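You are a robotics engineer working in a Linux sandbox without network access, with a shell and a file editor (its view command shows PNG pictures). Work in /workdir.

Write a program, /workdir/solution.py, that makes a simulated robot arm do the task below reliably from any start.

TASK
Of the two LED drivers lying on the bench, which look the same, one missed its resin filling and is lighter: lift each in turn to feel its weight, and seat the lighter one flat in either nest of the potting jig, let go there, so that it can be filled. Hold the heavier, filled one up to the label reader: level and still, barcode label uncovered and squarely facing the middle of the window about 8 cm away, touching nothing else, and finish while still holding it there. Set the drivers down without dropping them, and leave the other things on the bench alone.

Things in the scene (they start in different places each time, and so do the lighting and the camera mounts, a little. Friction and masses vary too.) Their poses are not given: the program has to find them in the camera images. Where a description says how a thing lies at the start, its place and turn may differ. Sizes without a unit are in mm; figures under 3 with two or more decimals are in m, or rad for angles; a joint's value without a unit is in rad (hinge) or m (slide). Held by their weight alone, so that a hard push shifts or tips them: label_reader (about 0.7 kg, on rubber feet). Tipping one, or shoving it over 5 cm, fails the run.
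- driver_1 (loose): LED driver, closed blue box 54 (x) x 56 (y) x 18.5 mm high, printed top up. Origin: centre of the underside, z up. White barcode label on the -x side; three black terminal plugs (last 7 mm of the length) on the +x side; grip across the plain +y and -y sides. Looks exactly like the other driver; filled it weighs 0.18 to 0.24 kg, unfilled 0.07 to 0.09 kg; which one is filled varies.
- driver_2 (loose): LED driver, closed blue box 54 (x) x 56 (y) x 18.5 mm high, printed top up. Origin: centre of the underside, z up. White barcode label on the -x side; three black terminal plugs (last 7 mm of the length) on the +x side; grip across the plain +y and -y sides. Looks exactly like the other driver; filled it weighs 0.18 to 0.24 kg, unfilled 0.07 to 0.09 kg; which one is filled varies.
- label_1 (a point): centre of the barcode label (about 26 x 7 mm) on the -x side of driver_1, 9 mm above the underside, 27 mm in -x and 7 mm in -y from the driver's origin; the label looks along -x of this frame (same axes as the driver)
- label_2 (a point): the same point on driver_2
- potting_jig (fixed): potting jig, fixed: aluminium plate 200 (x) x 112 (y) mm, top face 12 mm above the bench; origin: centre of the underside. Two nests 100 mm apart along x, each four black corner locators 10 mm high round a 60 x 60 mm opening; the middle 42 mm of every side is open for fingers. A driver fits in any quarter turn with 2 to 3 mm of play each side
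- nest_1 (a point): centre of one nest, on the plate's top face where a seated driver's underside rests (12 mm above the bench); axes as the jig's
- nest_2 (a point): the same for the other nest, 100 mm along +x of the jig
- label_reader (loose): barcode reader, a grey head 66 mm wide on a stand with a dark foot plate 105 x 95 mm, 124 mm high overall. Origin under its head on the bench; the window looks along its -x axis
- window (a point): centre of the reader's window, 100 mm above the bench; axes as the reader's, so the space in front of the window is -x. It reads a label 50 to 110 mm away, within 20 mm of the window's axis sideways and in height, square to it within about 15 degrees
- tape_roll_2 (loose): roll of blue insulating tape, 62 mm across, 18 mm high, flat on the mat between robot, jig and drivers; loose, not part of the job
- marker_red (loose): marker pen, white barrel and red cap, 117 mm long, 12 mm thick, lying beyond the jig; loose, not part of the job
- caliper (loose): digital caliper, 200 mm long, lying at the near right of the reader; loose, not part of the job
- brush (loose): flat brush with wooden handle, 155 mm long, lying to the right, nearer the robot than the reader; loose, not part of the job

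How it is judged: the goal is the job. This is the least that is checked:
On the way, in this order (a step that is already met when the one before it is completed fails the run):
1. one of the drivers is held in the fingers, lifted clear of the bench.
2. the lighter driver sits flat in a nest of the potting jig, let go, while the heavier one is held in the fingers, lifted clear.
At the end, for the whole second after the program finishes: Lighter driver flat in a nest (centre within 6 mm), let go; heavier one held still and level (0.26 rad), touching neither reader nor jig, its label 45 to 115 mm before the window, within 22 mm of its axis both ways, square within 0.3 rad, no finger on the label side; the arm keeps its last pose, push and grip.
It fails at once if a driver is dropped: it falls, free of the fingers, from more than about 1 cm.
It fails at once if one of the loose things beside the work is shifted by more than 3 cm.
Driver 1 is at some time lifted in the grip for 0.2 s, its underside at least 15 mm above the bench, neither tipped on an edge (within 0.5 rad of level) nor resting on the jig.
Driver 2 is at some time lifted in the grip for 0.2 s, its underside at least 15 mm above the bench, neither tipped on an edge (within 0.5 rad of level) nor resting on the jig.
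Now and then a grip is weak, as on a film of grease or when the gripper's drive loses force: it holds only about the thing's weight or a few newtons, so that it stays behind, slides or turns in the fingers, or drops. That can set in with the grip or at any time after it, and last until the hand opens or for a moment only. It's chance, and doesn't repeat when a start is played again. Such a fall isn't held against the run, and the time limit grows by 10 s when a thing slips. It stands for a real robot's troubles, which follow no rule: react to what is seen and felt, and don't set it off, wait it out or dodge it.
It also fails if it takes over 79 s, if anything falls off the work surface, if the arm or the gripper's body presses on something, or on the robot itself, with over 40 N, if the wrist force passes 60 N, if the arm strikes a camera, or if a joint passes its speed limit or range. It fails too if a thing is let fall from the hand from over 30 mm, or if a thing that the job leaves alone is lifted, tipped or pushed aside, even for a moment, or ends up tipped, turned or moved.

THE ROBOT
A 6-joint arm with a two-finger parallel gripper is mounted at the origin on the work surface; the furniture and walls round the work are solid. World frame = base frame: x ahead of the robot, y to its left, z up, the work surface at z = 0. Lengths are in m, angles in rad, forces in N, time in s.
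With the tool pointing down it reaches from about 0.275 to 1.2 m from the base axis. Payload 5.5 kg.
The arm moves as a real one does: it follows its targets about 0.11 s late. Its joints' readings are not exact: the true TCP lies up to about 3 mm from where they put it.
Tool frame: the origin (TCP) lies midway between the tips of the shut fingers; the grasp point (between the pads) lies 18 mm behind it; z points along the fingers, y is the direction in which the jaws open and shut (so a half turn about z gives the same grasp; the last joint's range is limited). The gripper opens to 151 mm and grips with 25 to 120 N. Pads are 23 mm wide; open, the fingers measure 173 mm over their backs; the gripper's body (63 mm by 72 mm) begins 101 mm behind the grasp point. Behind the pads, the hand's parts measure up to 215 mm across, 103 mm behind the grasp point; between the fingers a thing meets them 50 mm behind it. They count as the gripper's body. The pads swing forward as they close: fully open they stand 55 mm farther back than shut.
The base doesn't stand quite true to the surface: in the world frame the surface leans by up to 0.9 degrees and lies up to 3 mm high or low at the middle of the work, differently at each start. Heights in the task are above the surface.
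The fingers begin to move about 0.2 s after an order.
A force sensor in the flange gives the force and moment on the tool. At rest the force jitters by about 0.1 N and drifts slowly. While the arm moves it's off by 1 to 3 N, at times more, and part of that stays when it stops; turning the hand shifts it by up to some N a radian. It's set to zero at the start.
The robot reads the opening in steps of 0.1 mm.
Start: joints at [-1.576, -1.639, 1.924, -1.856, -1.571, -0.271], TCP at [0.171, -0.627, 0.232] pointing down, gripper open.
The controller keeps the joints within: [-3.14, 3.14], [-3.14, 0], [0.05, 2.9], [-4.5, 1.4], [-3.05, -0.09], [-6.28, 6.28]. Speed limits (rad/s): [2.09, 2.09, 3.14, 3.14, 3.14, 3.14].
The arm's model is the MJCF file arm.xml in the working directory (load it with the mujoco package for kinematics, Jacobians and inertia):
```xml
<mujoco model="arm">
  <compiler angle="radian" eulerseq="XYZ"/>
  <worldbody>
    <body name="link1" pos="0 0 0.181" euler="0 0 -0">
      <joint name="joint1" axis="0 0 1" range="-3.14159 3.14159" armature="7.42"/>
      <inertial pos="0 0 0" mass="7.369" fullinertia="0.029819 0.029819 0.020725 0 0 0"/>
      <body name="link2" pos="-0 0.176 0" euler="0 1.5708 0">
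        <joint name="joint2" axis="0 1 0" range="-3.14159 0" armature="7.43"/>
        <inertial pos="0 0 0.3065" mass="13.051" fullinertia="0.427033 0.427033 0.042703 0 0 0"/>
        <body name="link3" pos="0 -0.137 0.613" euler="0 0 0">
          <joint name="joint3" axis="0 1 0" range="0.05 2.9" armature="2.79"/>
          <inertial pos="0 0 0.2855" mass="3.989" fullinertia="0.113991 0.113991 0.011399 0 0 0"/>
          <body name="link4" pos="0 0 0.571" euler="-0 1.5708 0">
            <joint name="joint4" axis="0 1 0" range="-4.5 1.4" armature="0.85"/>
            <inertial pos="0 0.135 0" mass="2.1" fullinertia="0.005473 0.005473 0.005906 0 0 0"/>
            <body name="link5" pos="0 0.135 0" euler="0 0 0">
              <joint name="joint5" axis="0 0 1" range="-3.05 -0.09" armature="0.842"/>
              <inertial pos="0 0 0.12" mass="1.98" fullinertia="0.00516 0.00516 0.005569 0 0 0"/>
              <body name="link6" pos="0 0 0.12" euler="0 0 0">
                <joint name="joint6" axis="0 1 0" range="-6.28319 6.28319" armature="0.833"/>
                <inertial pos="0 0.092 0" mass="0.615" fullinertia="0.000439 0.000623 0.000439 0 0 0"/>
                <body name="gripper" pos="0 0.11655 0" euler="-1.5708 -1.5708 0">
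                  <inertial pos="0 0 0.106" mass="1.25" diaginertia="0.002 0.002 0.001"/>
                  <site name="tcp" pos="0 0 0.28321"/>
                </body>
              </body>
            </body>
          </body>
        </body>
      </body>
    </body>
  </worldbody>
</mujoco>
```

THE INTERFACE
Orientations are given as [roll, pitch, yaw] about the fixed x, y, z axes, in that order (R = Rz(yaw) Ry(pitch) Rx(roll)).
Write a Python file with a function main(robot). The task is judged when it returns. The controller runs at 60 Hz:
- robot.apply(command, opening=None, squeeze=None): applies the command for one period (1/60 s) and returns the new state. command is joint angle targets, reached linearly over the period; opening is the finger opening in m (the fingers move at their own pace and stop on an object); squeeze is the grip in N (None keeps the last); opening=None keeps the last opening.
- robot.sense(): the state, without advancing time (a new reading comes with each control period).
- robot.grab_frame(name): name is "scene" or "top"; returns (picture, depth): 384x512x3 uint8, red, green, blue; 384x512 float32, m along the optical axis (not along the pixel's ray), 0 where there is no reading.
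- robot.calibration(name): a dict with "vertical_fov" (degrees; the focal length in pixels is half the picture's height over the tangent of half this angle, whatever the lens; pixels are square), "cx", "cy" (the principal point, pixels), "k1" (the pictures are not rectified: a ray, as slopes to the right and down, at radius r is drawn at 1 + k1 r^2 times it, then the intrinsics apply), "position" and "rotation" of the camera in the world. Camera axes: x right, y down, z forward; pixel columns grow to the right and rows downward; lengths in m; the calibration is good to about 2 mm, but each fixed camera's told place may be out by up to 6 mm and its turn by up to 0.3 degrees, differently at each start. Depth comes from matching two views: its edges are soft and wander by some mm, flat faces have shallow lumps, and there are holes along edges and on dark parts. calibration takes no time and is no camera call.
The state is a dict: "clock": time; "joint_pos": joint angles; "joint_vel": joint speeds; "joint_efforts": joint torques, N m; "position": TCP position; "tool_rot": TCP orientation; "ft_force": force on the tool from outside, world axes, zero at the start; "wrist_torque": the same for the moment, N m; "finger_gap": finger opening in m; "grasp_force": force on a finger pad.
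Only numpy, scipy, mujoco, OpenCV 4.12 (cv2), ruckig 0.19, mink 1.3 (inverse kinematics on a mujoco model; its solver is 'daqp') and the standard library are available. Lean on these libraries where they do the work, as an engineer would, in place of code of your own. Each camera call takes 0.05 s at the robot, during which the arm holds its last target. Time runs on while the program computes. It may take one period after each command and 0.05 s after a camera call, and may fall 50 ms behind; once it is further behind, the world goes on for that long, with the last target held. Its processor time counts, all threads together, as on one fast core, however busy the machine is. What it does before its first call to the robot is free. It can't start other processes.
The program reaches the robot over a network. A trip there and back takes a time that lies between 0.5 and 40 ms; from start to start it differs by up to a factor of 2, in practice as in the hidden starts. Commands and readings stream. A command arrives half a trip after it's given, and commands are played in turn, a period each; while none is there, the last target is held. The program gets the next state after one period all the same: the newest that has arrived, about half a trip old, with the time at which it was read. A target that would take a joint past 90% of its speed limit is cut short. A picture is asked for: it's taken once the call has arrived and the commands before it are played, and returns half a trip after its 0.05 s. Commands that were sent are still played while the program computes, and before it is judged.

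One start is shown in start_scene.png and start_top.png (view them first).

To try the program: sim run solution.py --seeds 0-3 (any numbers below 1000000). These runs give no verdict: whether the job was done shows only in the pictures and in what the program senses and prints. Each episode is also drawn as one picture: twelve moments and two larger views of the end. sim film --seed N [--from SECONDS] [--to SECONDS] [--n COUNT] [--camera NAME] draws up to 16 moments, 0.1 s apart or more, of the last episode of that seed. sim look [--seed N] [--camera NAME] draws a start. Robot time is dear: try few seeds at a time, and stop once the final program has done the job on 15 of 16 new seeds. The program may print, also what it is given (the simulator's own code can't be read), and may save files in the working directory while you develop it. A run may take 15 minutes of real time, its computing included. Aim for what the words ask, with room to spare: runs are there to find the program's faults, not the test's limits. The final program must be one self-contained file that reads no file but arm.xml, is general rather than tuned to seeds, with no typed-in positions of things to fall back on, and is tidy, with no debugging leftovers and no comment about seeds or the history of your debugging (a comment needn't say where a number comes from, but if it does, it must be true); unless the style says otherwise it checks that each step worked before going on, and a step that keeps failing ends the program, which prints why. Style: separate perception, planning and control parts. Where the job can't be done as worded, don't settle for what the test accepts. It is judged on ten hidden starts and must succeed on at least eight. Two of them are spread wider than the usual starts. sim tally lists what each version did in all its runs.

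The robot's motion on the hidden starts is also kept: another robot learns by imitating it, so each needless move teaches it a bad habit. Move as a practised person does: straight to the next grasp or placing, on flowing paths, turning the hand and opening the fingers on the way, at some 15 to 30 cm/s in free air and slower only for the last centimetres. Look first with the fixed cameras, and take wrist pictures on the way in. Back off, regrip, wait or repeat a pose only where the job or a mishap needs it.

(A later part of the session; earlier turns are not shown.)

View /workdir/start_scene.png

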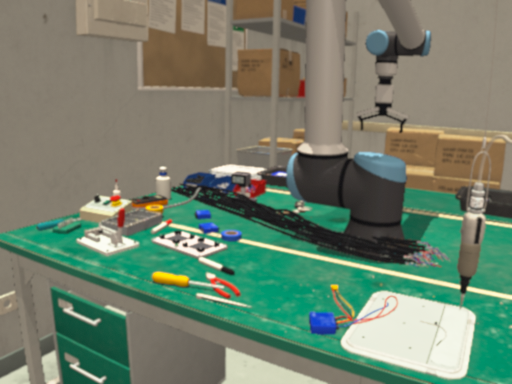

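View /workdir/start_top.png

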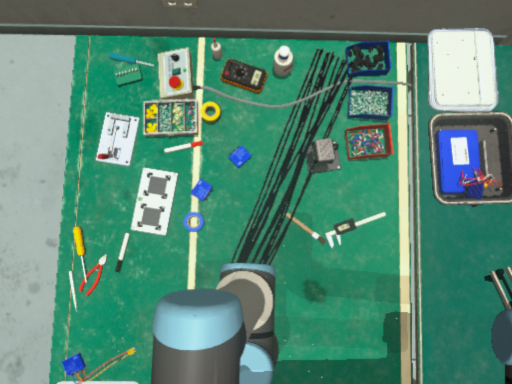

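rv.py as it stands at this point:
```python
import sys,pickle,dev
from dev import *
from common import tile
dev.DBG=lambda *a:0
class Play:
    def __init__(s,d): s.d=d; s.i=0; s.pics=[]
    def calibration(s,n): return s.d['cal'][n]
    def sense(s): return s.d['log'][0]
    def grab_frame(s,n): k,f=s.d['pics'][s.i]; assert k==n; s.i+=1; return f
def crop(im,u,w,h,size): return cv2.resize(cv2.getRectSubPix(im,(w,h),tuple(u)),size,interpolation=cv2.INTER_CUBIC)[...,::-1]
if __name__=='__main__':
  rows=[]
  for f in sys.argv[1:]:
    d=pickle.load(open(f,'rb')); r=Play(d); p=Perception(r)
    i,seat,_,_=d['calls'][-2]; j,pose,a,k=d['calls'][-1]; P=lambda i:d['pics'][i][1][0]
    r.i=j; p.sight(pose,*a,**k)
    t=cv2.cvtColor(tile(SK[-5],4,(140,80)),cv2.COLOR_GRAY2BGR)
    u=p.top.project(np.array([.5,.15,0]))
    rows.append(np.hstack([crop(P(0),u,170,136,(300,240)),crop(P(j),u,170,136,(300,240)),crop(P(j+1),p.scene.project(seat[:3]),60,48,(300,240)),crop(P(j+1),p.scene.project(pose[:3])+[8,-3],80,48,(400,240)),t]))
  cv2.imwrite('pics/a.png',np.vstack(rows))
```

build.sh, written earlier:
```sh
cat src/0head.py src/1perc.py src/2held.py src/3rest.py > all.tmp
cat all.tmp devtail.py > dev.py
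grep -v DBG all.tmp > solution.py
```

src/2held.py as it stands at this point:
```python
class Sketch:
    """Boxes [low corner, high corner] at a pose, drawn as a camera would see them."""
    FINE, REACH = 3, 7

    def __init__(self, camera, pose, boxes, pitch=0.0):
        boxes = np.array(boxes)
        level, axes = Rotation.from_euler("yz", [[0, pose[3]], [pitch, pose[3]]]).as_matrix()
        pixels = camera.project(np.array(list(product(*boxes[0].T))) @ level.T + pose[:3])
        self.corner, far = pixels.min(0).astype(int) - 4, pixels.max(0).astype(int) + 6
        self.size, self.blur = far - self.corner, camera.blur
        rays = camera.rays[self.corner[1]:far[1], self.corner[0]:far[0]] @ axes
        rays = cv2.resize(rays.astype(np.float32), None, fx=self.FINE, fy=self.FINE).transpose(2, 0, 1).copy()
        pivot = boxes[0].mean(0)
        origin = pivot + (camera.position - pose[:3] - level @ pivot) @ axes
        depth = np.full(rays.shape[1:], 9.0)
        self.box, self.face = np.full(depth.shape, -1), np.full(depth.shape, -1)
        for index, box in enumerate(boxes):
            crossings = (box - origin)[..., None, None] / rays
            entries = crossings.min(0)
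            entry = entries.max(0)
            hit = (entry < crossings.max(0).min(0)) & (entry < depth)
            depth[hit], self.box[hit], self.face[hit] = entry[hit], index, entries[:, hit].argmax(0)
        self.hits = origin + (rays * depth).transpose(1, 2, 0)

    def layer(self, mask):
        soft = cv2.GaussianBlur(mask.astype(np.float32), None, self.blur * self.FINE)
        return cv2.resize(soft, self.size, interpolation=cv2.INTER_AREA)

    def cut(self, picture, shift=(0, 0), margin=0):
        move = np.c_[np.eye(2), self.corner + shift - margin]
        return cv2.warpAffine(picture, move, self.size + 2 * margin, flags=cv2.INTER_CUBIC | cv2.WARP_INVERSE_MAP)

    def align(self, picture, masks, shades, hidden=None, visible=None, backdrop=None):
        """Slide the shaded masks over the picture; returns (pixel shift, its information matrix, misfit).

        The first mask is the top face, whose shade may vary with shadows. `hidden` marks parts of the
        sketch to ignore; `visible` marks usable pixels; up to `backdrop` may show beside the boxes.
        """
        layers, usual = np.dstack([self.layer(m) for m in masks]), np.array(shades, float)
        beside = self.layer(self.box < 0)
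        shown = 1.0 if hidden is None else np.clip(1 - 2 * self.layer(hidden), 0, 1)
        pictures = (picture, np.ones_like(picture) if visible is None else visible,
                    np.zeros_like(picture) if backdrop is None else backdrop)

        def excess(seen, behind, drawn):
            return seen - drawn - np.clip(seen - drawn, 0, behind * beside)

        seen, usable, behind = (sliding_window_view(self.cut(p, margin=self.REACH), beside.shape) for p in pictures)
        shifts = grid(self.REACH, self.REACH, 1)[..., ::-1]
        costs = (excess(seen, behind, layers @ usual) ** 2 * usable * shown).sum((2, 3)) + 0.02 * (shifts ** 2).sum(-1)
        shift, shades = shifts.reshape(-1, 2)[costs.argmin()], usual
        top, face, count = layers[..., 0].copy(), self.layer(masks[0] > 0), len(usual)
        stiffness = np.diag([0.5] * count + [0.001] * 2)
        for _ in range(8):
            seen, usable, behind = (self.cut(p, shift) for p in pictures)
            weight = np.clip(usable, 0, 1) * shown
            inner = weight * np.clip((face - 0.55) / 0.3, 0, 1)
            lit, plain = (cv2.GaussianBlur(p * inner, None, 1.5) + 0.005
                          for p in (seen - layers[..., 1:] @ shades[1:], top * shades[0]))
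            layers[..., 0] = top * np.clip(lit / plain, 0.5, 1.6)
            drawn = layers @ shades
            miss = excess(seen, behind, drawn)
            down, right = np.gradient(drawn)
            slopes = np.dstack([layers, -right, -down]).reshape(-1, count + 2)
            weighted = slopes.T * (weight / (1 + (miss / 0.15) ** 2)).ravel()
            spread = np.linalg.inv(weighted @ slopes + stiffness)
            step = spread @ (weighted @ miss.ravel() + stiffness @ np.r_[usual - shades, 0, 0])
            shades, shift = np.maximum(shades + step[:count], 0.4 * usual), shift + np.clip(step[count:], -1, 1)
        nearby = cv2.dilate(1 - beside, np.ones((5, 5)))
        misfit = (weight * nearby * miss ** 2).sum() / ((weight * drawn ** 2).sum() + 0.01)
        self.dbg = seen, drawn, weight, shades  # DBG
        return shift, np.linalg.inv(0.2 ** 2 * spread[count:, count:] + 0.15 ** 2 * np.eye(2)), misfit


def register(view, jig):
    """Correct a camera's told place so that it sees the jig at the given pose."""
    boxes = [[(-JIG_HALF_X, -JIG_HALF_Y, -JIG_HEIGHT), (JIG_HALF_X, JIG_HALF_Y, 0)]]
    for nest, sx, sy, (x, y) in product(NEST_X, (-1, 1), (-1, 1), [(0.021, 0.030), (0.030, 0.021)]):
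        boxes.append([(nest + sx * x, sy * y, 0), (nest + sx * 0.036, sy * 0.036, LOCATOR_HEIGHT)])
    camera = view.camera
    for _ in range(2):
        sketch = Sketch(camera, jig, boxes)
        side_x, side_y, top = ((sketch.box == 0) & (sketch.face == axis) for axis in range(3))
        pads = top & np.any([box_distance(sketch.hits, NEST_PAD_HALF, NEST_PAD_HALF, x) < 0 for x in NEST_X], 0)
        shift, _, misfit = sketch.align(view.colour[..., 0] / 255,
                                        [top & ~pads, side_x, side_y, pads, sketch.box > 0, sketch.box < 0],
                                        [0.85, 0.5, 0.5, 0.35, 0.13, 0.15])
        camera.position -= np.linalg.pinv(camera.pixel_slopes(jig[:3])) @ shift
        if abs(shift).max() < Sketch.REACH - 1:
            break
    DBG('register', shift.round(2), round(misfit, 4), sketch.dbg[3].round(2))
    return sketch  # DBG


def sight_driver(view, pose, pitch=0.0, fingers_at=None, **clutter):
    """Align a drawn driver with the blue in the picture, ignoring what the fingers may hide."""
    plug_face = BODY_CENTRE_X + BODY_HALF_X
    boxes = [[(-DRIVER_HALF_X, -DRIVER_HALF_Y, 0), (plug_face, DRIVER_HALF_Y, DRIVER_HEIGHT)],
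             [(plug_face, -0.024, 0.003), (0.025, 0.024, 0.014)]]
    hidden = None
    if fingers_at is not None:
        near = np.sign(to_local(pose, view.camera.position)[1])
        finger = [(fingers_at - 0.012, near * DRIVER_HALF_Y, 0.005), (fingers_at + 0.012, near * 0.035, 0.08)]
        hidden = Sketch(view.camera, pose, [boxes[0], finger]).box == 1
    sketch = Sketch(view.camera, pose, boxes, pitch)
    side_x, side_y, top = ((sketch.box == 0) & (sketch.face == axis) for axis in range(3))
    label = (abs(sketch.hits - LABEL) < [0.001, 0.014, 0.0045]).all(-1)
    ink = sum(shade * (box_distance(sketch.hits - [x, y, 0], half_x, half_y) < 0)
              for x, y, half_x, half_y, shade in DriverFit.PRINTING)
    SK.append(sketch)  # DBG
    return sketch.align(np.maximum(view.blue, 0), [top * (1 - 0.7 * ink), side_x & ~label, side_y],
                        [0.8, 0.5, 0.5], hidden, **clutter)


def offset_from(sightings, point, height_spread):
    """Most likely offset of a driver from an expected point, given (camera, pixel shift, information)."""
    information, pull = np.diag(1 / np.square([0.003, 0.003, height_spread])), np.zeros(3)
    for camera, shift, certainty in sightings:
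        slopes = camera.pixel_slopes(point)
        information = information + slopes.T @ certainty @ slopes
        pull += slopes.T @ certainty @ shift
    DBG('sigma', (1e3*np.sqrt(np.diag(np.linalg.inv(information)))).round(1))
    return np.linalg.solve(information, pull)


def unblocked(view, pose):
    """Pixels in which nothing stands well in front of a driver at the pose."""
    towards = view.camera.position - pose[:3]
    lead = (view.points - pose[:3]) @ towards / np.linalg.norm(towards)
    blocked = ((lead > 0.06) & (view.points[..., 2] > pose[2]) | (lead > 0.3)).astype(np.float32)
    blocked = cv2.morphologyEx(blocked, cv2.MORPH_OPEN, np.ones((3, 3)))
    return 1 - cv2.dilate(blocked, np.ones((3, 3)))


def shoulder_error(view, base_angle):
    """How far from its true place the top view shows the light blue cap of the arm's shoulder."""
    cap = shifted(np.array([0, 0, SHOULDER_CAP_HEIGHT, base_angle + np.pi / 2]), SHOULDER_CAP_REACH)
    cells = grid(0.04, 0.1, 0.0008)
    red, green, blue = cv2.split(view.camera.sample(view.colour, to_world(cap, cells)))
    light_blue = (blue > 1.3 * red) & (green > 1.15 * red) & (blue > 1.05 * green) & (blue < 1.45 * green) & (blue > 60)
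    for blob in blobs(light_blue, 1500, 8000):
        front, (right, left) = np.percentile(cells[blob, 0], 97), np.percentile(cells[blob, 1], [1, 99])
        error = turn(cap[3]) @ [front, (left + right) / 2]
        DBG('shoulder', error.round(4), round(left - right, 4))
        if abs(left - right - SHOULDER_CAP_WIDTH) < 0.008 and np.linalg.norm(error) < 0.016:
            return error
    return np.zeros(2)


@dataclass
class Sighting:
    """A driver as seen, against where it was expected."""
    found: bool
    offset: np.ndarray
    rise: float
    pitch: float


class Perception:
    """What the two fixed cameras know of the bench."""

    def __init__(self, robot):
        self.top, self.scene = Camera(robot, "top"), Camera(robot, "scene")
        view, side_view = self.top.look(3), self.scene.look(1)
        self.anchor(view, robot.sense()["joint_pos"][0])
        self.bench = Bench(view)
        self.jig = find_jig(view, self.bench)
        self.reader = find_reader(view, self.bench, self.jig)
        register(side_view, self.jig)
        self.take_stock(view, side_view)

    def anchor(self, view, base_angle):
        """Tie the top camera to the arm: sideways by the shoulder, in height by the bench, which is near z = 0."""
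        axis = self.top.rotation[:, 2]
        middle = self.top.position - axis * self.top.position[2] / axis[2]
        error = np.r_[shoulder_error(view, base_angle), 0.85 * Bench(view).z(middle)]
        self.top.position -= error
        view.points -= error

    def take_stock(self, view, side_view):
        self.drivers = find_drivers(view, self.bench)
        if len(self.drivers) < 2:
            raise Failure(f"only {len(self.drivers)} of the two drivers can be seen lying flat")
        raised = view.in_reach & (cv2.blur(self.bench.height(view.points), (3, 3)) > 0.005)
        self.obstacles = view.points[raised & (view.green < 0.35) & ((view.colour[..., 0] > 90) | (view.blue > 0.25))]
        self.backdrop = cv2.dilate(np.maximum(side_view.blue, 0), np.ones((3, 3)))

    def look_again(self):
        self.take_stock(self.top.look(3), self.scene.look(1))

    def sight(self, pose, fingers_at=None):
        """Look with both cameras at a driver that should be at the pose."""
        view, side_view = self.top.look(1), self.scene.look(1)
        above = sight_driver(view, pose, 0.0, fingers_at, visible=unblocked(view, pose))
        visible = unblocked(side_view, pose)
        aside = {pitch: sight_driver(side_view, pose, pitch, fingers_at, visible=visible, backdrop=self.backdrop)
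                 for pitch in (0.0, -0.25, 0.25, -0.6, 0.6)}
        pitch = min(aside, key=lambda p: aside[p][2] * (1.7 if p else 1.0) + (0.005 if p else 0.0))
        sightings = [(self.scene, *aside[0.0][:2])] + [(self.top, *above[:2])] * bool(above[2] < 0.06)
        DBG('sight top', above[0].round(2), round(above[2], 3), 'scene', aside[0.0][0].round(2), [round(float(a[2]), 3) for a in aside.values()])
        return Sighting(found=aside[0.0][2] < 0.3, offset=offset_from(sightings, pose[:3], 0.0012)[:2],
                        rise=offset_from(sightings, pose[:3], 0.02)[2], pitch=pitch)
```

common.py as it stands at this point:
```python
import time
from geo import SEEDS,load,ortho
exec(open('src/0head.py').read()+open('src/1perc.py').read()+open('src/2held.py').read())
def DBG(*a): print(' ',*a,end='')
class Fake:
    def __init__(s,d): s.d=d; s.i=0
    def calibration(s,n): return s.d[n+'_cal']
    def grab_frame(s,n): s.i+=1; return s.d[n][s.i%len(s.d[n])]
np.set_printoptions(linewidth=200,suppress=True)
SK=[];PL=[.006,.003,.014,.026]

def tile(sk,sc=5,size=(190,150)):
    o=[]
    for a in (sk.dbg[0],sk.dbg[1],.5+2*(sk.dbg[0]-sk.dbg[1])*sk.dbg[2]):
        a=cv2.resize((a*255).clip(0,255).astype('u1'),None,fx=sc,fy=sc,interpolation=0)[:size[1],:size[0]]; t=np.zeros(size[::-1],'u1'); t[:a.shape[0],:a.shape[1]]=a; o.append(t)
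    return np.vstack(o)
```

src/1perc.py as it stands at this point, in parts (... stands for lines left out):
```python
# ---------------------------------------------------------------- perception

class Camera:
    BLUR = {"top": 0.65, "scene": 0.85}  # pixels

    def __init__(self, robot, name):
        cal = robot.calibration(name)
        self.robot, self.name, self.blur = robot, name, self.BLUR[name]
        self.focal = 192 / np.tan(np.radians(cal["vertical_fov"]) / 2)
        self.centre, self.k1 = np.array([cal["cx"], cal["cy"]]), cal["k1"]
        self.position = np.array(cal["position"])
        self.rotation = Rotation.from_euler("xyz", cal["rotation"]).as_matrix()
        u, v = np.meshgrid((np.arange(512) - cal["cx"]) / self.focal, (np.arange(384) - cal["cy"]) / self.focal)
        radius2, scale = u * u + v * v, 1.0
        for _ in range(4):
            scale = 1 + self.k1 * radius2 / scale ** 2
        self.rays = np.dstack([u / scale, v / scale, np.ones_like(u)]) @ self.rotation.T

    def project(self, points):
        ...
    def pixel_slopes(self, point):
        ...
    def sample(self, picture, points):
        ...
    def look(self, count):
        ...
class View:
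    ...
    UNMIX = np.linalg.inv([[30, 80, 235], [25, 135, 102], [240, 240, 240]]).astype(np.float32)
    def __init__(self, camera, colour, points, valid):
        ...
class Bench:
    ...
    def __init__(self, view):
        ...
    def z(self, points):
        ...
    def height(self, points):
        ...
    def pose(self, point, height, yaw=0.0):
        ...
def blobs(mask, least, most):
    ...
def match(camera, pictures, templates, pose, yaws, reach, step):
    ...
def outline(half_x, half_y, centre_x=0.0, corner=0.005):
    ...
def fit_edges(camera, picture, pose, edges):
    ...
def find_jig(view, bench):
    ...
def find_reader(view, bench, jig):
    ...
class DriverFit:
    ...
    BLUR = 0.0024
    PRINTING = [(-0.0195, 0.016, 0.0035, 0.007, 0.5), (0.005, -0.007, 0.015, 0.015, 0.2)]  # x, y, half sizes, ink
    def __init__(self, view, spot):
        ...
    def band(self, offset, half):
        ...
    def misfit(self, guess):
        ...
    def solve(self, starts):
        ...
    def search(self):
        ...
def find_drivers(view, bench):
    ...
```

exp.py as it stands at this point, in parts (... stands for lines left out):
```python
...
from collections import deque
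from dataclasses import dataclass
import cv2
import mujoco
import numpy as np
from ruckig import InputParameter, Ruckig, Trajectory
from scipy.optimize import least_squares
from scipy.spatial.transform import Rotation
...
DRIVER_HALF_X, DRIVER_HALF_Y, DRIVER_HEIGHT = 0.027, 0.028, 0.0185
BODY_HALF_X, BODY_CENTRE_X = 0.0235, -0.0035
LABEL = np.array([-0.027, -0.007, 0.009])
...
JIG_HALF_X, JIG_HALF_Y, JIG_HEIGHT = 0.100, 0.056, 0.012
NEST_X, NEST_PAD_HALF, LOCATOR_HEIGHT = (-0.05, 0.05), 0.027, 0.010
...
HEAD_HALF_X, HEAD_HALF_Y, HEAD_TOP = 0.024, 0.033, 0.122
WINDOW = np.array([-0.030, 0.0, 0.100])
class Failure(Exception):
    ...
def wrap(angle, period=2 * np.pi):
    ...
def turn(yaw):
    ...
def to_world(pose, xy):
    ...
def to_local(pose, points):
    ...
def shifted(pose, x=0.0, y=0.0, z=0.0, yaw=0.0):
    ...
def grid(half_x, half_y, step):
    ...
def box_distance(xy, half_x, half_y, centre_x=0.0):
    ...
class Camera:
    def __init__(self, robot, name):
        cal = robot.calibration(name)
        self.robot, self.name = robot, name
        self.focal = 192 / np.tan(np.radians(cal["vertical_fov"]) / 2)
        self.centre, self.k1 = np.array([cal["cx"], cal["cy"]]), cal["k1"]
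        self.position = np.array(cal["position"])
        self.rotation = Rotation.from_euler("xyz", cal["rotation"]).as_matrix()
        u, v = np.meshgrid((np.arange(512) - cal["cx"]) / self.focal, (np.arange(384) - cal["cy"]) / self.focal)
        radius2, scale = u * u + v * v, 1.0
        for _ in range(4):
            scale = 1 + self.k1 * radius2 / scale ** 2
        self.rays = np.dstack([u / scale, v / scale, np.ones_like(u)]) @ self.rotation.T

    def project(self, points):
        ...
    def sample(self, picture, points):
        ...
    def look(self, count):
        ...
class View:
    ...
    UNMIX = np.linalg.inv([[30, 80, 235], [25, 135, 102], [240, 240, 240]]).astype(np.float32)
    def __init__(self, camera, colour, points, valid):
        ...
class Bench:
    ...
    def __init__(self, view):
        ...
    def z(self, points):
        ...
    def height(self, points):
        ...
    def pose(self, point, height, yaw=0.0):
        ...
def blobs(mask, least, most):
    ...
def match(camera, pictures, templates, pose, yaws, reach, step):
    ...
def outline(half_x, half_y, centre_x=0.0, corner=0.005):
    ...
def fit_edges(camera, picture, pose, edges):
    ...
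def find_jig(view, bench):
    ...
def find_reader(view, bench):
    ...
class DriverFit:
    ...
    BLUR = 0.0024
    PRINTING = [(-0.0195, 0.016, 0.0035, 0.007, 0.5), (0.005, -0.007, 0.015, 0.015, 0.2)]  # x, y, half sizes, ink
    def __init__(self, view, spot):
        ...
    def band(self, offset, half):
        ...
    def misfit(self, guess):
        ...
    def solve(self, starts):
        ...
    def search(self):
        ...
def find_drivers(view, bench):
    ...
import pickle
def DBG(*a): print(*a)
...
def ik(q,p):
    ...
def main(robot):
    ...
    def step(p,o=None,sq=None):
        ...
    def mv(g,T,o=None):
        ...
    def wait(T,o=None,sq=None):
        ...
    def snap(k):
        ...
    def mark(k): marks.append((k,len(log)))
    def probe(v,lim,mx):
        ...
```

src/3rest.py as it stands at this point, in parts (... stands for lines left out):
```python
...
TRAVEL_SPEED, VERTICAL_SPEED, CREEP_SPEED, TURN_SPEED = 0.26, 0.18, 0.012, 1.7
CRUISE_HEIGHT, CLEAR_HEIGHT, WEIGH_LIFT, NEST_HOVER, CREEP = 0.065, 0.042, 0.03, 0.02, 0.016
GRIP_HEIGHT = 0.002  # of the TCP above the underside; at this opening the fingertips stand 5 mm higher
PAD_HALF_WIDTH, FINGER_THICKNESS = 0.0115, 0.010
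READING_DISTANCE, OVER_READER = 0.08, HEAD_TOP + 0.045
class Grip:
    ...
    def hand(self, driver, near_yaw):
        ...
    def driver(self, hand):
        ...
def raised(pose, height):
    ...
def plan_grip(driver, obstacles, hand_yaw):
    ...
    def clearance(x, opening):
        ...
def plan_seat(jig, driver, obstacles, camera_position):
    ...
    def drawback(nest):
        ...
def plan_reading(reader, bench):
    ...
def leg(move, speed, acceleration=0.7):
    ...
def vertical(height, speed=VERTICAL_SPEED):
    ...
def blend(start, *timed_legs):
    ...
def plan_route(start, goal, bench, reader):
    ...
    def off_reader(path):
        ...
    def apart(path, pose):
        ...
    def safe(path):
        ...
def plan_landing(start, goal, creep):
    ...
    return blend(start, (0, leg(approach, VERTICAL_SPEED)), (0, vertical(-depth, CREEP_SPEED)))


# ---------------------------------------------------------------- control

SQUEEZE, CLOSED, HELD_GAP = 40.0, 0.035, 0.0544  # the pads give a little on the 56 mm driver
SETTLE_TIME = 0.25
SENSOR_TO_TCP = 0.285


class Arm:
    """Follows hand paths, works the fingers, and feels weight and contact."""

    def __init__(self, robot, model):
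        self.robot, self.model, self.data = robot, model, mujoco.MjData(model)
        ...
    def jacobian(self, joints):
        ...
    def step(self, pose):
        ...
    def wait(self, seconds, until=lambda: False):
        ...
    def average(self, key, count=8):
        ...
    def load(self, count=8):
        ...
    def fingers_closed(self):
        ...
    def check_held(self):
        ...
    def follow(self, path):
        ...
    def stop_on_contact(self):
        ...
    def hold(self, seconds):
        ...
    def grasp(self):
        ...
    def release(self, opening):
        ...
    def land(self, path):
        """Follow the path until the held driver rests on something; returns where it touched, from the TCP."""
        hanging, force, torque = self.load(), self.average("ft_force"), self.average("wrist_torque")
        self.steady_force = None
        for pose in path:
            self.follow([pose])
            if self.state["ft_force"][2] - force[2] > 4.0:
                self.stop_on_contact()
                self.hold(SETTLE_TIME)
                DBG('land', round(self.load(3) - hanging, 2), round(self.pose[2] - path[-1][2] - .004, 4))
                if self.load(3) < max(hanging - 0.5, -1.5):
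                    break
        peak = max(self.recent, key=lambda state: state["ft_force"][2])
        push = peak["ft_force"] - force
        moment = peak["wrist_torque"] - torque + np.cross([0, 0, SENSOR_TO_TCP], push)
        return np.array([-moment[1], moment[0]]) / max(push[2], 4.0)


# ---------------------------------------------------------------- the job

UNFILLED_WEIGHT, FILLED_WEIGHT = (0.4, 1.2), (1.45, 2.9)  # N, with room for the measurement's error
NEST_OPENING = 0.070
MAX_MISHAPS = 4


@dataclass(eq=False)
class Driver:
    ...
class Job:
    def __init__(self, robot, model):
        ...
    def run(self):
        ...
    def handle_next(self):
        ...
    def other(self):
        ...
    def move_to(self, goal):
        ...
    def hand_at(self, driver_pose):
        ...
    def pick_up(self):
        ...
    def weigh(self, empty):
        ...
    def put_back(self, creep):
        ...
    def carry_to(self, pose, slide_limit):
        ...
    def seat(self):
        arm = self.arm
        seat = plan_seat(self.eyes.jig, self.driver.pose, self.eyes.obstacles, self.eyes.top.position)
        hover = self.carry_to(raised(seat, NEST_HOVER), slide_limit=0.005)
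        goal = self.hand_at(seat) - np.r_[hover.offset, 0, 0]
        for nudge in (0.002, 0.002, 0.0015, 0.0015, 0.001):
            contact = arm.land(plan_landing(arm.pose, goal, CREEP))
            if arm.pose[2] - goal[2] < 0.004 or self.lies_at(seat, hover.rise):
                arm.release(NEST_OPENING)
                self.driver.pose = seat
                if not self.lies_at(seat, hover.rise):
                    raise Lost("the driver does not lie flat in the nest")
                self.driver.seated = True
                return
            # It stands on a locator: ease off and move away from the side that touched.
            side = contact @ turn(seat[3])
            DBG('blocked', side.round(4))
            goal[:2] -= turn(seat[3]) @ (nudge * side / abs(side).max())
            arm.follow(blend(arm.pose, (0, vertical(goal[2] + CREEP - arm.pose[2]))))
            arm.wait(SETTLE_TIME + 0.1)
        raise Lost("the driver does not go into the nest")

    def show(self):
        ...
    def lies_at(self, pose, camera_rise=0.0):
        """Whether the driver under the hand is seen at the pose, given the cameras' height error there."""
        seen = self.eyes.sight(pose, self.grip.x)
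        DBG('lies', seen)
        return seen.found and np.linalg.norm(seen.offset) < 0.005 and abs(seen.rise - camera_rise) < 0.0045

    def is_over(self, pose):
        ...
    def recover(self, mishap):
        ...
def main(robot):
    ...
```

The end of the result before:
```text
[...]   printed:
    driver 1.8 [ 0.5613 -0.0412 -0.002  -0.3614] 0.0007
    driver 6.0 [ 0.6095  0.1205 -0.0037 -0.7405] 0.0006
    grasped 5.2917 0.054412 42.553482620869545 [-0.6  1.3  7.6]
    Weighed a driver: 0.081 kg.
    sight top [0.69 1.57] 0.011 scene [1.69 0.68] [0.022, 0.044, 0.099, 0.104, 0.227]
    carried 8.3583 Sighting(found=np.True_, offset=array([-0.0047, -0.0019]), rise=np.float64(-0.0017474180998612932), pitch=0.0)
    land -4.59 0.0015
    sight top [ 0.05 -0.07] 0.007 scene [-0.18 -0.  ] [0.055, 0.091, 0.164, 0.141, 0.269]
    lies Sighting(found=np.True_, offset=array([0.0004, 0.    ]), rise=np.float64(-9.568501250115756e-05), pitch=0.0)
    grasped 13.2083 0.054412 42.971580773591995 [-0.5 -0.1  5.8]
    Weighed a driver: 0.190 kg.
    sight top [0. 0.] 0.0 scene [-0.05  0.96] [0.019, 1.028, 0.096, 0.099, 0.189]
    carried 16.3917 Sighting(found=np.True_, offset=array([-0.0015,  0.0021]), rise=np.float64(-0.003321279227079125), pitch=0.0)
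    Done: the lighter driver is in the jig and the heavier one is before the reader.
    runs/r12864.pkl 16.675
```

```bash
cd /workdir; cat > t7.py <<'E'
from rv import *
import glob
T=[];O=[]
for f in sorted(glob.glob('runs/*.pkl')):
    d=pickle.load(open(f,'rb')); r=Play(d); p=Perception(r)
    for i,pose,a,k in d['calls']:
        if np.linalg.norm(pose[:2]-p.jig[:2])>.06 or '89742' in f and i>8: continue
        r.i=i; v,s=p.top.look(1),p.scene.look(1)
        A=sight_driver(v,pose,0,a[0],visible=unblocked(v,pose)); B=sight_driver(s,pose,0,a[0],visible=unblocked(s,pose),backdrop=p.backdrop); T.append(tile(SK[-1],6,(220,150)))
        o=np.r_[np.linalg.solve(p.top.pixel_slopes(pose[:3])[:,:2],A[0]),0]; e=B[0]-p.scene.pixel_slopes(pose[:3])@o; O.append(e)
        print(f,round(pose[2]-p.jig[2],3),(o*1e3).round(1),e.round(2),SK[-1].dbg[3].round(2))
print(np.mean(O,0),np.std(O,0))
cv2.imwrite('pics/a.png',np.vstack([np.hstack(T[0:14:2]),np.hstack(T[1:15:2]+[T[0]*0])[:,:220*7]]))
E
python t7.py
```

View /workdir/pics/a.png

```text
runs/r12864.pkl 0.02 [-4.9 -2.3  0. ] [-0.13  0.58] [0.84 0.7  0.41]
runs/r12864.pkl 0.0 [ 0.2 -0.2  0. ] [-0.15  0.03] [0.97 0.67 0.26]
runs/r15380.pkl 0.017 [-3.4  1.3  0. ] [-0.84  0.45] [0.85 0.63 0.56]
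runs/r15380.pkl -0.0 [-0.3 -0.3  0. ] [-0.24  0.01] [0.91 0.61 0.3 ]
runs/r23683.pkl 0.02 [-4.3 -0.8  0. ] [-0.97  0.77] [0.79 0.33 0.55]
runs/r23683.pkl -0.0 [-0.4 -0.7  0. ] [-0.56  0.56] [0.84 0.34 0.34]
runs/r35688.pkl 0.017 [-2.  -2.1  0. ] [0.46 0.14] [0.86 0.65 0.5 ]
runs/r35688.pkl -0.0 [1.5 0.1 0. ] [0.45 0.07] [0.91 0.58 0.27]
runs/r69395.pkl 0.017 [-2.5 -2.2  0. ] [0.45 0.96] [0.85 0.56 0.48]
runs/r69395.pkl -0.0 [ 1.2 -0.   0. ] [0.39 0.96] [0.82 0.49 0.33]
runs/r85388.pkl 0.02 [-3.8 -2.8  0. ] [-0.41  0.69] [0.69 0.53 0.47]
runs/r85388.pkl -0.0 [-0.1 -0.1  0. ] [-0.36  0.94] [0.77 0.34 0.34]
runs/r89742.pkl 0.02 [-1.7  1.4  0. ] [-2.22  0.79] [0.78 0.2  0.46]
runs/r89742.pkl 0.0 [ 3.7 -0.6  0. ] [-1.75 -2.82] [0.77 0.2  0.46]
runs/r89742.pkl 0.0 [4.7 0.8 0. ] [-1.93 -2.82] [0.75 0.2  0.53]
[-0.5208  0.0884] [0.848  1.1852]
```

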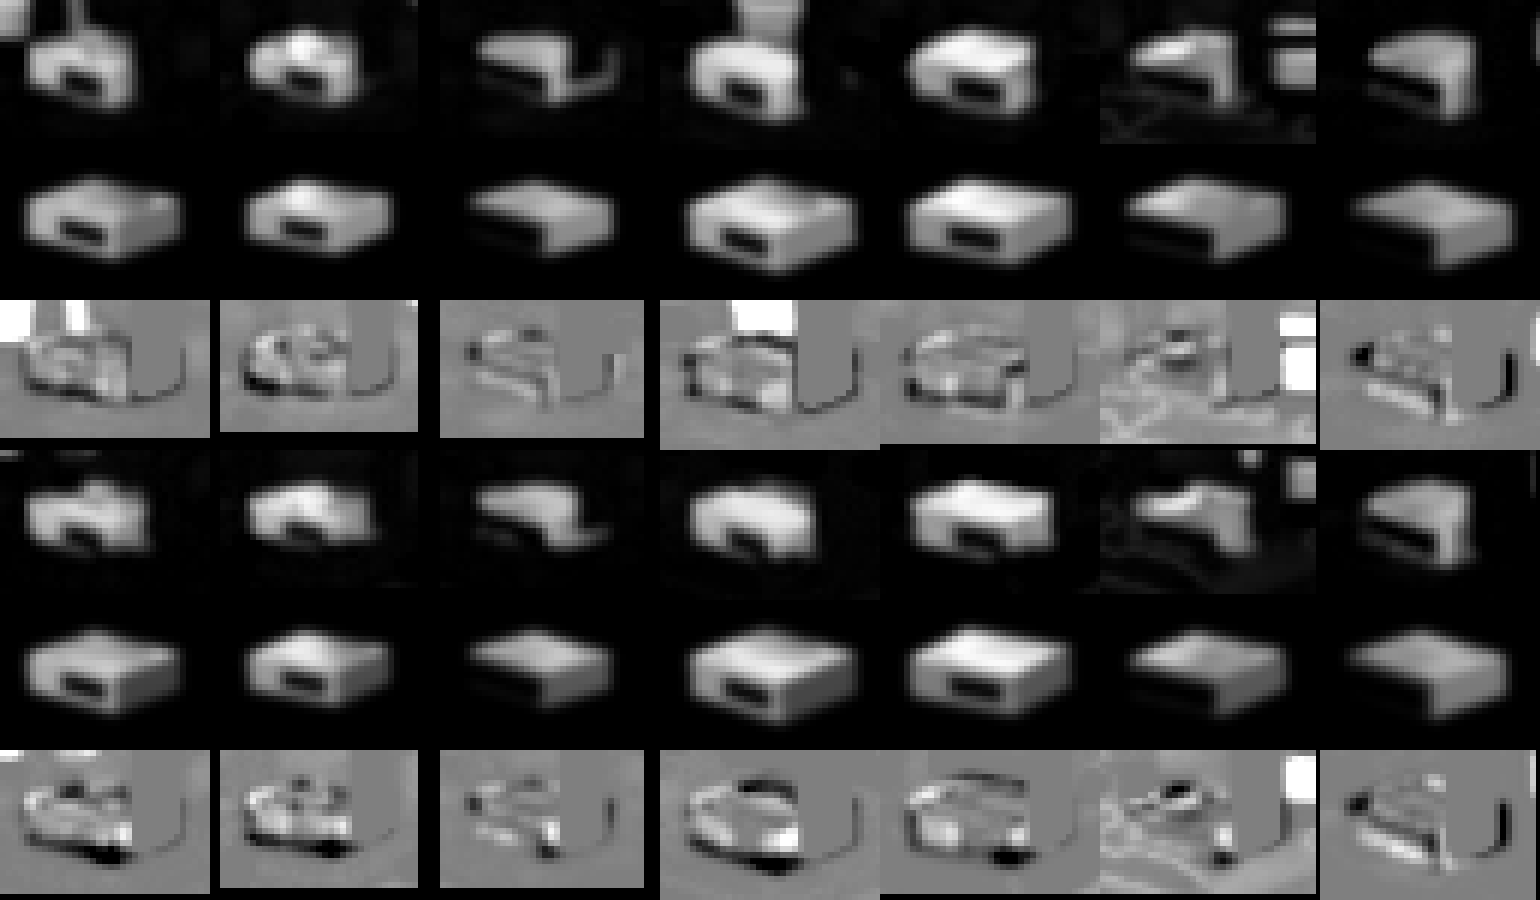

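```bash
cd /workdir; cp src/2held.py /tmp/h.py; for p in "0.024 0.003 0.025 0.014" "0.024 0.0035 0.0205 0.014" "0.0235 0.004 0.022 0.0135" "0.025 0.003 0.0205 0.013" "0.023 0.003 0.022 0.0125" "0.025 0.003 0.022 0.0135"; do set -- $p; sed "s/(plug_face, -0.024, 0.003), (0.025, 0.024, 0.014)/(plug_face, -$1, $2), ($3, $1, $4)/" /tmp/h.py > src/2held.py; sh build.sh; echo $p; sed 's/SK\[-1\].dbg\[3\].round(2))/round(B[2],3))/' t7.py > t8.py; python t8.py | grep -E '(23683|85388|89742).pkl 0.02'; done; cp /tmp/h.py src/2held.py
```

```text
0.024 0.003 0.025 0.014
runs/r23683.pkl 0.02 [-4.3 -0.8  0. ] [-0.97  0.77] 0.019
runs/r85388.pkl 0.02 [-3.8 -2.8  0. ] [-0.41  0.69] 0.022
runs/r89742.pkl 0.02 [-1.7  1.4  0. ] [-2.22  0.79] 0.075
0.024 0.0035 0.0205 0.014
runs/r23683.pkl 0.02 [-4.3 -0.8  0. ] [-1.23  0.9 ] 0.02
runs/r85388.pkl 0.02 [-3.8 -2.8  0. ] [-0.65  0.9 ] 0.018
runs/r89742.pkl 0.02 [-1.7  1.4  0. ] [-2.04  0.76] 0.068
0.0235 0.004 0.022 0.0135
runs/r23683.pkl 0.02 [-4.3 -0.8  0. ] [-1.2   0.85] 0.019
runs/r85388.pkl 0.02 [-3.8 -2.8  0. ] [-0.55  0.83] 0.018
runs/r89742.pkl 0.02 [-1.7  1.4  0. ] [-2.    0.73] 0.068
0.025 0.003 0.0205 0.013
runs/r23683.pkl 0.02 [-4.3 -0.8  0. ] [-1.22  0.85] 0.02
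runs/r85388.pkl 0.02 [-3.8 -2.8  0. ] [-0.61  0.78] 0.02
runs/r89742.pkl 0.02 [-1.7  1.4  0. ] [-2.06  0.74] 0.07
0.023 0.003 0.022 0.0125
runs/r23683.pkl 0.02 [-4.3 -0.8  0. ] [-1.19  0.86] 0.021
runs/r85388.pkl 0.02 [-3.8 -2.8  0. ] [-0.26  0.63] 0.02
runs/r89742.pkl 0.02 [-1.7  1.4  0. ] [-2.2  0.8] 0.078
0.025 0.003 0.022 0.0135
runs/r23683.pkl 0.02 [-4.3 -0.8  0. ] [-1.16  0.81] 0.019
runs/r85388.pkl 0.02 [-3.8 -2.8  0. ] [-0.55  0.72] 0.02
runs/r89742.pkl 0.02 [-1.7  1.4  0. ] [-2.    0.72] 0.069
```

```bash
cd /workdir; for p in "0.012 0.042 0.005" "0.013 0.046 0.002" "0.015 0.046 0.002"; do set -- $p; sed "s/(fingers_at - 0.012, near \* DRIVER_HALF_Y, 0.005), (fingers_at + 0.012, near \* 0.035/(fingers_at - $1, near * DRIVER_HALF_Y, $3), (fingers_at + $1, near * $2/" /tmp/h.py > src/2held.py; sh build.sh; echo $p;  python t8.py | grep -E 'pkl 0.0[12]'; done; cp /tmp/h.py src/2held.py
```

```text
0.012 0.042 0.005
runs/r12864.pkl 0.02 [-4.9 -2.3  0. ] [-0.09  0.6 ] 0.02
runs/r15380.pkl 0.017 [-3.4  1.3  0. ] [-0.78  0.45] 0.02
runs/r23683.pkl 0.02 [-4.3 -0.8  0. ] [-0.54  0.71] 0.013
runs/r35688.pkl 0.017 [-2.  -2.1  0. ] [0.68 0.15] 0.018
runs/r69395.pkl 0.017 [-2.5 -2.2  0. ] [0.52 0.97] 0.014
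runs/r85388.pkl 0.02 [-3.8 -2.8  0. ] [-0.34  0.72] 0.02
runs/r89742.pkl 0.02 [-1.7  1.4  0. ] [-0.76  0.47] 0.023
0.013 0.046 0.002
runs/r12864.pkl 0.02 [-4.9 -2.3  0. ] [-0.1   0.61] 0.018
runs/r15380.pkl 0.017 [-3.4  1.3  0. ] [-0.79  0.46] 0.019
runs/r23683.pkl 0.02 [-4.4 -0.7  0. ] [-0.48  0.71] 0.012
runs/r35688.pkl 0.017 [-1.9 -2.1  0. ] [0.7  0.16] 0.016
runs/r69395.pkl 0.017 [-2.4 -2.2  0. ] [0.56 0.97] 0.013
runs/r85388.pkl 0.02 [-3.8 -2.7  0. ] [-0.34  0.73] 0.019
runs/r89742.pkl 0.02 [-1.8  1.4  0. ] [-0.54  0.45] 0.02
0.015 0.046 0.002
runs/r12864.pkl 0.02 [-4.9 -2.3  0. ] [-0.09  0.62] 0.018
runs/r15380.pkl 0.017 [-3.4  1.3  0. ] [-0.79  0.46] 0.019
runs/r23683.pkl 0.02 [-4.7 -0.8  0. ] [-0.49  0.69] 0.013
runs/r35688.pkl 0.017 [-1.9 -2.2  0. ] [0.68 0.15] 0.014
runs/r69395.pkl 0.017 [-2.3 -2.2  0. ] [0.61 0.99] 0.013
runs/r85388.pkl 0.02 [-3.8 -2.8  0. ] [-0.35  0.75] 0.018
runs/r89742.pkl 0.02 [-1.9  1.5  0. ] [-0.56  0.44] 0.02
```

```bash
cd /workdir; python - <<'E'
def sub(s,a,b):
    assert a in s,a
    return s.replace(a,b)
s=open('src/2held.py').read()
s=sub(s,"(fingers_at - 0.012, near * DRIVER_HALF_Y, 0.005), (fingers_at + 0.012, near * 0.035","(fingers_at - 0.013, near * DRIVER_HALF_Y, 0.002), (fingers_at + 0.013, near * 0.046")
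s=sub(s,"self.size, self.blur = far - self.corner, camera.blur","self.size, self.camera = far - self.corner, camera")
s=sub(s,"self.blur * self.FINE","self.camera.blur * self.FINE")
s=sub(s,"0.15 ** 2 * np.eye(2)","self.camera.fit_error ** 2 * np.eye(2)")
s=sub(s,"shift, _, misfit = sketch.align(","shift, _, _ = sketch.align(").replace("                                        [top & ~pads","                                   [top & ~pads").replace("                                        [0.85, 0.5","                                   [0.85, 0.5").replace("shift.round(2), round(misfit, 4), ","shift.round(2), ")
open('src/2held.py','w').write(s)
s=open('src/1perc.py').read()
s=sub(s,'BLUR = {"top": 0.65, "scene": 0.85}  # pixels','BLUR_AND_FIT_ERROR = {"top": (0.65, 0.2), "scene": (0.85, 0.8)}  # pixels')
s=sub(s,"self.robot, self.name, self.blur = robot, name, self.BLUR[name]","self.robot, self.name = robot, name\n        self.blur, self.fit_error = self.BLUR_AND_FIT_ERROR[name]")
open('src/1perc.py','w').write(s)
s=open('src/0head.py').read()
s=sub(s,"0.2664","0.2695")
open('src/0head.py','w').write(s)
s=open('src/3rest.py').read()
a=s.index("        peak = max(self.recent"); b=s.index("\n\n# ---------------------------------------------------------------- the job")
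s=s[:a]+s[b:]
s=sub(s,"; returns where it touched, from the TCP.",".")
s=sub(s,'hanging, force, torque = self.load(), self.average("ft_force"), self.average("wrist_torque")','hanging, force = self.load(), self.average("ft_force")')
s=sub(s,"SENSOR_TO_TCP = 0.285\n","")
s=sub(s,"maxlen=30","maxlen=10")
a=s.index("        for nudge in"); b=s.index("        raise Lost(\"the driver does not go")
s=s[:a]+'''        for nudge in (0.0, 0.002, -0.002, 0.0):
            arm.land(plan_landing(arm.pose, goal, CREEP))
            short = arm.pose[2] - goal[2]
            if short < 0.004 or self.lies_at(seat, hover.rise):
                arm.release(NEST_OPENING)
                self.driver.pose = seat
                if not self.lies_at(seat, hover.rise):
                    raise Lost("the driver does not lie flat in the nest")
                self.driver.seated = True
                return
            print("The driver came down on a locator; lining it up again.")
            seen = self.eyes.sight(raised(seat, short), self.grip.x)
            DBG('blocked', seen)
            goal = shifted(goal - np.r_[seen.offset, 0, 0], nudge)
            arm.follow(blend(arm.pose, (0, vertical(CREEP - short))))
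            arm.hold(SETTLE_TIME + 0.1)
'''+s[b:]
s=sub(s,"np.linalg.norm(seen.offset) < 0.005","np.linalg.norm(seen.offset) < 0.0045")
open('src/3rest.py','w').write(s)
E
sh build.sh; tail -4 inj.py > /tmp/i; cat dev.py /tmp/i > inj.py; rm runs/*
F='shoulder|register|reader \[|^    grip |drawn|^[0-9]+ run|  driver |grasped'
sim run inj.py --seeds 17 | grep -Ev "$F"; sim run dev.py --seeds 100-105| grep -Ev "$F" | sed 's/np.float64//; s/Sighting//'
```

```text
seed 17: ran (19.11 s, 0.28 s of it while the program computed)
  peaks (forces smoothed over 0.04 s; joint_speed as a share of its limit): {'wrist_N': 18.43, 'joint_speed': 0.44}
  printed:
    Weighed a driver: 0.079 kg.
    sight top [ 0.17 -0.58] 0.014 scene [-0.79  0.06] [0.027, 0.352, 0.179, 0.79, 0.236]
    carried 7.5667 Sighting(found=np.True_, offset=array([ 0.0017, -0.0002]), rise=np.float64(-0.0005560926998853304), pitch=0.0)
    land -4.61 0.0098
    sight top [-0.45 -1.87] 0.019 scene [-1.97 -3.36] [0.03, 0.302, 0.171, 0.88, 0.258]
    lies Sighting(found=np.True_, offset=array([0.0055, 0.0004]), rise=np.float64(0.009019520549300043), pitch=0.0)
    The driver came down on a locator; lining it up again.
    sight top [ 0.13 -1.76] 0.019 scene [-1.67 -0.22] [0.028, 0.354, 0.141, 0.526, 0.196]
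    blocked Sighting(found=np.True_, offset=array([ 0.005 , -0.0002]), rise=np.float64(-0.00015234564077702166), pitch=0.0)
    land -4.51 -0.0002
    sight top [-0.14 -0.23] 0.014 scene [-0.78  0.81] [0.058, 0.255, 0.235, 0.579, 0.296]
    lies Sighting(found=np.True_, offset=array([0.0008, 0.0007]), rise=np.float64(-0.002176442472176422), pitch=0.0)
    Weighed a driver: 0.222 kg.
    sight top [0. 0.] 0.0 scene [-1.42 -0.06] [0.023, 0.221, 0.074, 0.311, 0.356]
    carried 17.4833 Sighting(found=np.True_, offset=array([0.002, 0.001]), rise=np.float64(0.0005138676574639367), pitch=0.0)
    Done: the lighter driver is in the jig and the heavier one is before the reader.
    runs/r56207.pkl 17.775
seed 100: ran (28.46 s, 0.28 s of it while the program computed)
  peaks (forces smoothed over 0.04 s; joint_speed as a share of its limit): {'wrist_N': 27.85, 'joint_speed': 0.65}
  printed:
    Mishap: the driver is slipping in the fingers.
    land -5.42 0.0028
    sight top [-1.03  0.1 ] 0.179 scene [-0.04  0.2 ] [0.01, 0.034, 0.066, 0.021, 0.159]
    lies (found=np.True_, offset=array([-0.0001,  0.0002]), rise=(-0.0006538691187507717), pitch=0.0)
    Mishap: the driver is slipping in the fingers.
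    land -5.57 0.003
    sight top [-0.4   0.28] 0.272 scene [-0.11  0.17] [0.012, 0.032, 0.061, 0.021, 0.148]
    lies (found=np.True_, offset=array([0.0001, 0.0002]), rise=(-0.0005586676438974394), pitch=0.0)
    Weighed a driver: 0.221 kg.
    land -4.52 0.0003
    Weighed a driver: 0.079 kg.
    sight top [0.47 0.62] 0.031 scene [0.44 0.48] [0.011, 0.374, 0.101, 0.366, 0.164]
    carried 20.375 (found=np.True_, offset=array([-0.0017, -0.0011]), rise=(-0.0018155517994775257), pitch=0.0)
    land -3.65 0.0012
    sight top [-0.26 -0.42] 0.026 scene [0.1  0.31] [0.021, 0.438, 0.121, 0.391, 0.194]
    lies (found=np.True_, offset=array([0.0011, 0.0006]), rise=(-0.0005418976085243623), pitch=0.0)
    sight top [0. 0.] 0.0 scene [-0.32  0.63] [0.009, 3.537, 0.081, 0.087, 0.201]
    carried 26.8333 (found=np.True_, offset=array([0.0002, 0.0006]), rise=(-0.0022466618852297246), pitch=0.0)
    Done: the lighter driver is in the jig and the heavier one is before the reader.
    runs/r35701.pkl 27.125
seed 101: ran (23.16 s, 0.29 s of it while the program computed)
  peaks (forces smoothed over 0.04 s; joint_speed as a share of its limit): {'wrist_N': 22.42, 'joint_speed': 0.64}
  printed:
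    Weighed a driver: 0.215 kg.
    land -4.41 0.0003
    Weighed a driver: 0.081 kg.
    sight top [0.29 0.67] 0.002 scene [0.56 0.26] [0.011, 0.616, 0.064, 0.315, 0.144]
    carried 13.1667 (found=np.True_, offset=array([-0.0019, -0.0008]), rise=(-0.0009445859351435355), pitch=0.0)
    land -3.85 0.0001
    sight top [-0. -0.] 0.006 scene [-0.91  0.93] [0.024, 0.303, 0.102, 0.297, 0.181]
    lies (found=np.True_, offset=array([0.0002, 0.0004]), rise=(-0.002871835399117007), pitch=0.0)
    sight top [0. 0.] 0.0 scene [-0.17  0.13] [0.007, 1.642, 0.098, 0.065, 0.271]
    carried 21.55 (found=np.True_, offset=array([0.0002, 0.0002]), rise=(-0.0004786793855915633), pitch=0.0)
    Done: the lighter driver is in the jig and the heavier one is before the reader.
    runs/r30525.pkl 21.8333
seed 102: ran (22.57 s, 0.28 s of it while the program computed)
  peaks (forces smoothed over 0.04 s; joint_speed as a share of its limit): {'wrist_N': 38.92, 'joint_speed': 0.5}
  printed:
    Weighed a driver: 0.195 kg.
    land -4.33 0.0003
    Weighed a driver: 0.081 kg.
    sight top [0.47 0.29] 0.029 scene [0.04 0.06] [0.013, 0.04, 0.092, 0.092, 0.702]
    carried 12.775 (found=np.True_, offset=array([-0.0008, -0.0012]), rise=(-0.0007806621769414983), pitch=0.0)
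    land 1.74 0.0094
    land -4.81 0.0002
    sight top [ 0.1  -0.82] 0.029 scene [-0.26  0.08] [0.036, 0.057, 0.128, 0.093, 0.43]
    lies (found=np.True_, offset=array([ 0.0023, -0.0003]), rise=(-0.0005147346100817952), pitch=0.0)
    sight top [-0.67  0.08] 0.032 scene [-1.06  0.74] [0.004, 0.776, 0.049, 0.128, 0.241]
    carried 20.925 (found=np.True_, offset=array([0.0007, 0.002 ]), rise=(-0.0022077151909221035), pitch=0.0)
    Done: the lighter driver is in the jig and the heavier one is before the reader.
    runs/r87120.pkl 21.2333
seed 103: ran (16.5 s, 0.28 s of it while the program computed)
  peaks (forces smoothed over 0.04 s; joint_speed as a share of its limit): {'wrist_N': 14.37, 'joint_speed': 0.52}
  printed:
    Weighed a driver: 0.080 kg.
    sight top [-0.43  0.04] 0.006 scene [-1.41  1.08] [0.012, 0.304, 0.096, 0.068, 0.195]
    carried 7.3917 (found=np.True_, offset=array([0.0002, 0.0017]), rise=(-0.0030865028643189624), pitch=0.0)
    land -4.14 -0.0009
    sight top [-0.06  0.06] 0.005 scene [-0.91  1.24] [0.017, 0.211, 0.089, 0.08, 0.123]
    lies (found=np.True_, offset=array([0.0001, 0.0007]), rise=(-0.003834066162344193), pitch=0.0)
    Weighed a driver: 0.208 kg.
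    sight top [-2.13 -0.85] 0.02 scene [-1.18  0.6 ] [0.011, 1.1, 0.09, 0.062, 0.143]
    carried 14.8917 (found=np.True_, offset=array([0.0015, 0.0016]), rise=(-0.00210587549653931), pitch=0.0)
    Done: the lighter driver is in the jig and the heavier one is before the reader.
    runs/r95419.pkl 15.175
seed 104: ran (32.74 s, 0.28 s of it while the program computed)
  peaks (forces smoothed over 0.04 s; joint_speed as a share of its limit): {'wrist_N': 19.38, 'joint_speed': 0.46}
  printed:
    Weighed a driver: 0.213 kg.
    land -3.87 0.0004
    Weighed a driver: 0.077 kg.
    sight top [0.16 0.38] 0.01 scene [0.77 0.11] [0.018, 0.035, 0.235, 0.107, 0.732]
    carried 13.1583 (found=np.True_, offset=array([-0.0012, -0.0005]), rise=(-0.00021767463820779567), pitch=0.0)
    land -4.64 0.0005
    sight top [-0.03  0.01] 0.013 scene [ 0.15 -0.36] [0.045, 0.08, 0.156, 0.139, 0.366]
    lies (found=np.True_, offset=array([-0.0001, -0.    ]), rise=(0.0010453676967256574), pitch=0.0)
    Mishap: the driver is slipping in the fingers.
    land -4.7 0.006
    sight top [-0.85 -1.34] 0.065 scene [ 0.73 -0.68] [0.016, 0.025, 0.051, 0.093, 0.057]
    lies (found=np.True_, offset=array([-0.0007, -0.0012]), rise=(0.0025421673327036243), pitch=0.0)
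    Mishap: the driver is slipping in the fingers.
    land -4.5 0.003
    sight top [0. 0.] 0.0 scene [ 0.73 -0.76] [0.02, 0.024, 0.074, 0.086, 0.233]
    lies (found=np.True_, offset=array([-0.0007, -0.0012]), rise=(0.0028335552722669323), pitch=0.0)
    sight top [0. 0.] 0.0 scene [-0.1  -0.48] [0.016, 2.071, 0.194, 0.188, 0.199]
    carried 31.0833 (found=np.True_, offset=array([ 0.0003, -0.0002]), rise=(0.0017558681059379598), pitch=0.0)
    Done: the lighter driver is in the jig and the heavier one is before the reader.
    runs/r82950.pkl 31.4
seed 105: ran (21.31 s, 0.29 s of it while the program computed)
  peaks (forces smoothed over 0.04 s; joint_speed as a share of its limit): {'wrist_N': 30.95, 'joint_speed': 0.28}
  printed:
    Weighed a driver: 0.076 kg.
    sight top [-0.05 -0.81] 0.005 scene [-0.95  0.06] [0.027, 0.106, 0.103, 0.163, 0.189]
    carried 8.2333 (found=np.True_, offset=array([0.0023, 0.0003]), rise=(-0.00041023993120604176), pitch=0.0)
    land -3.89 -0.0007
    sight top [-0.14  0.06] 0.002 scene [-0.53  0.44] [0.027, 0.119, 0.098, 0.198, 0.161]
    lies (found=np.True_, offset=array([-0.    ,  0.0006]), rise=(-0.0010584878123957593), pitch=0.0)
    Mishap: the driver is slipping in the fingers.
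    sight top [0. 0.] 0.0 scene [-0.85  0.05] [0.021, 0.027, 0.08, 0.08, 0.148]
    lies (found=np.True_, offset=array([0.001 , 0.0008]), rise=(-3.36976188251108e-06), pitch=0.0)
    Weighed a driver: 0.221 kg.
    sight top [0. 0.] 0.0 scene [-1.08 -0.18] [0.011, 0.219, 0.033, 0.142, 0.076]
    carried 19.65 (found=np.True_, offset=array([0.0015, 0.0009]), rise=(0.0008697508671838004), pitch=0.0)
    Done: the lighter driver is in the jig and the heavier one is before the reader.
    runs/r98520.pkl 19.9667
```

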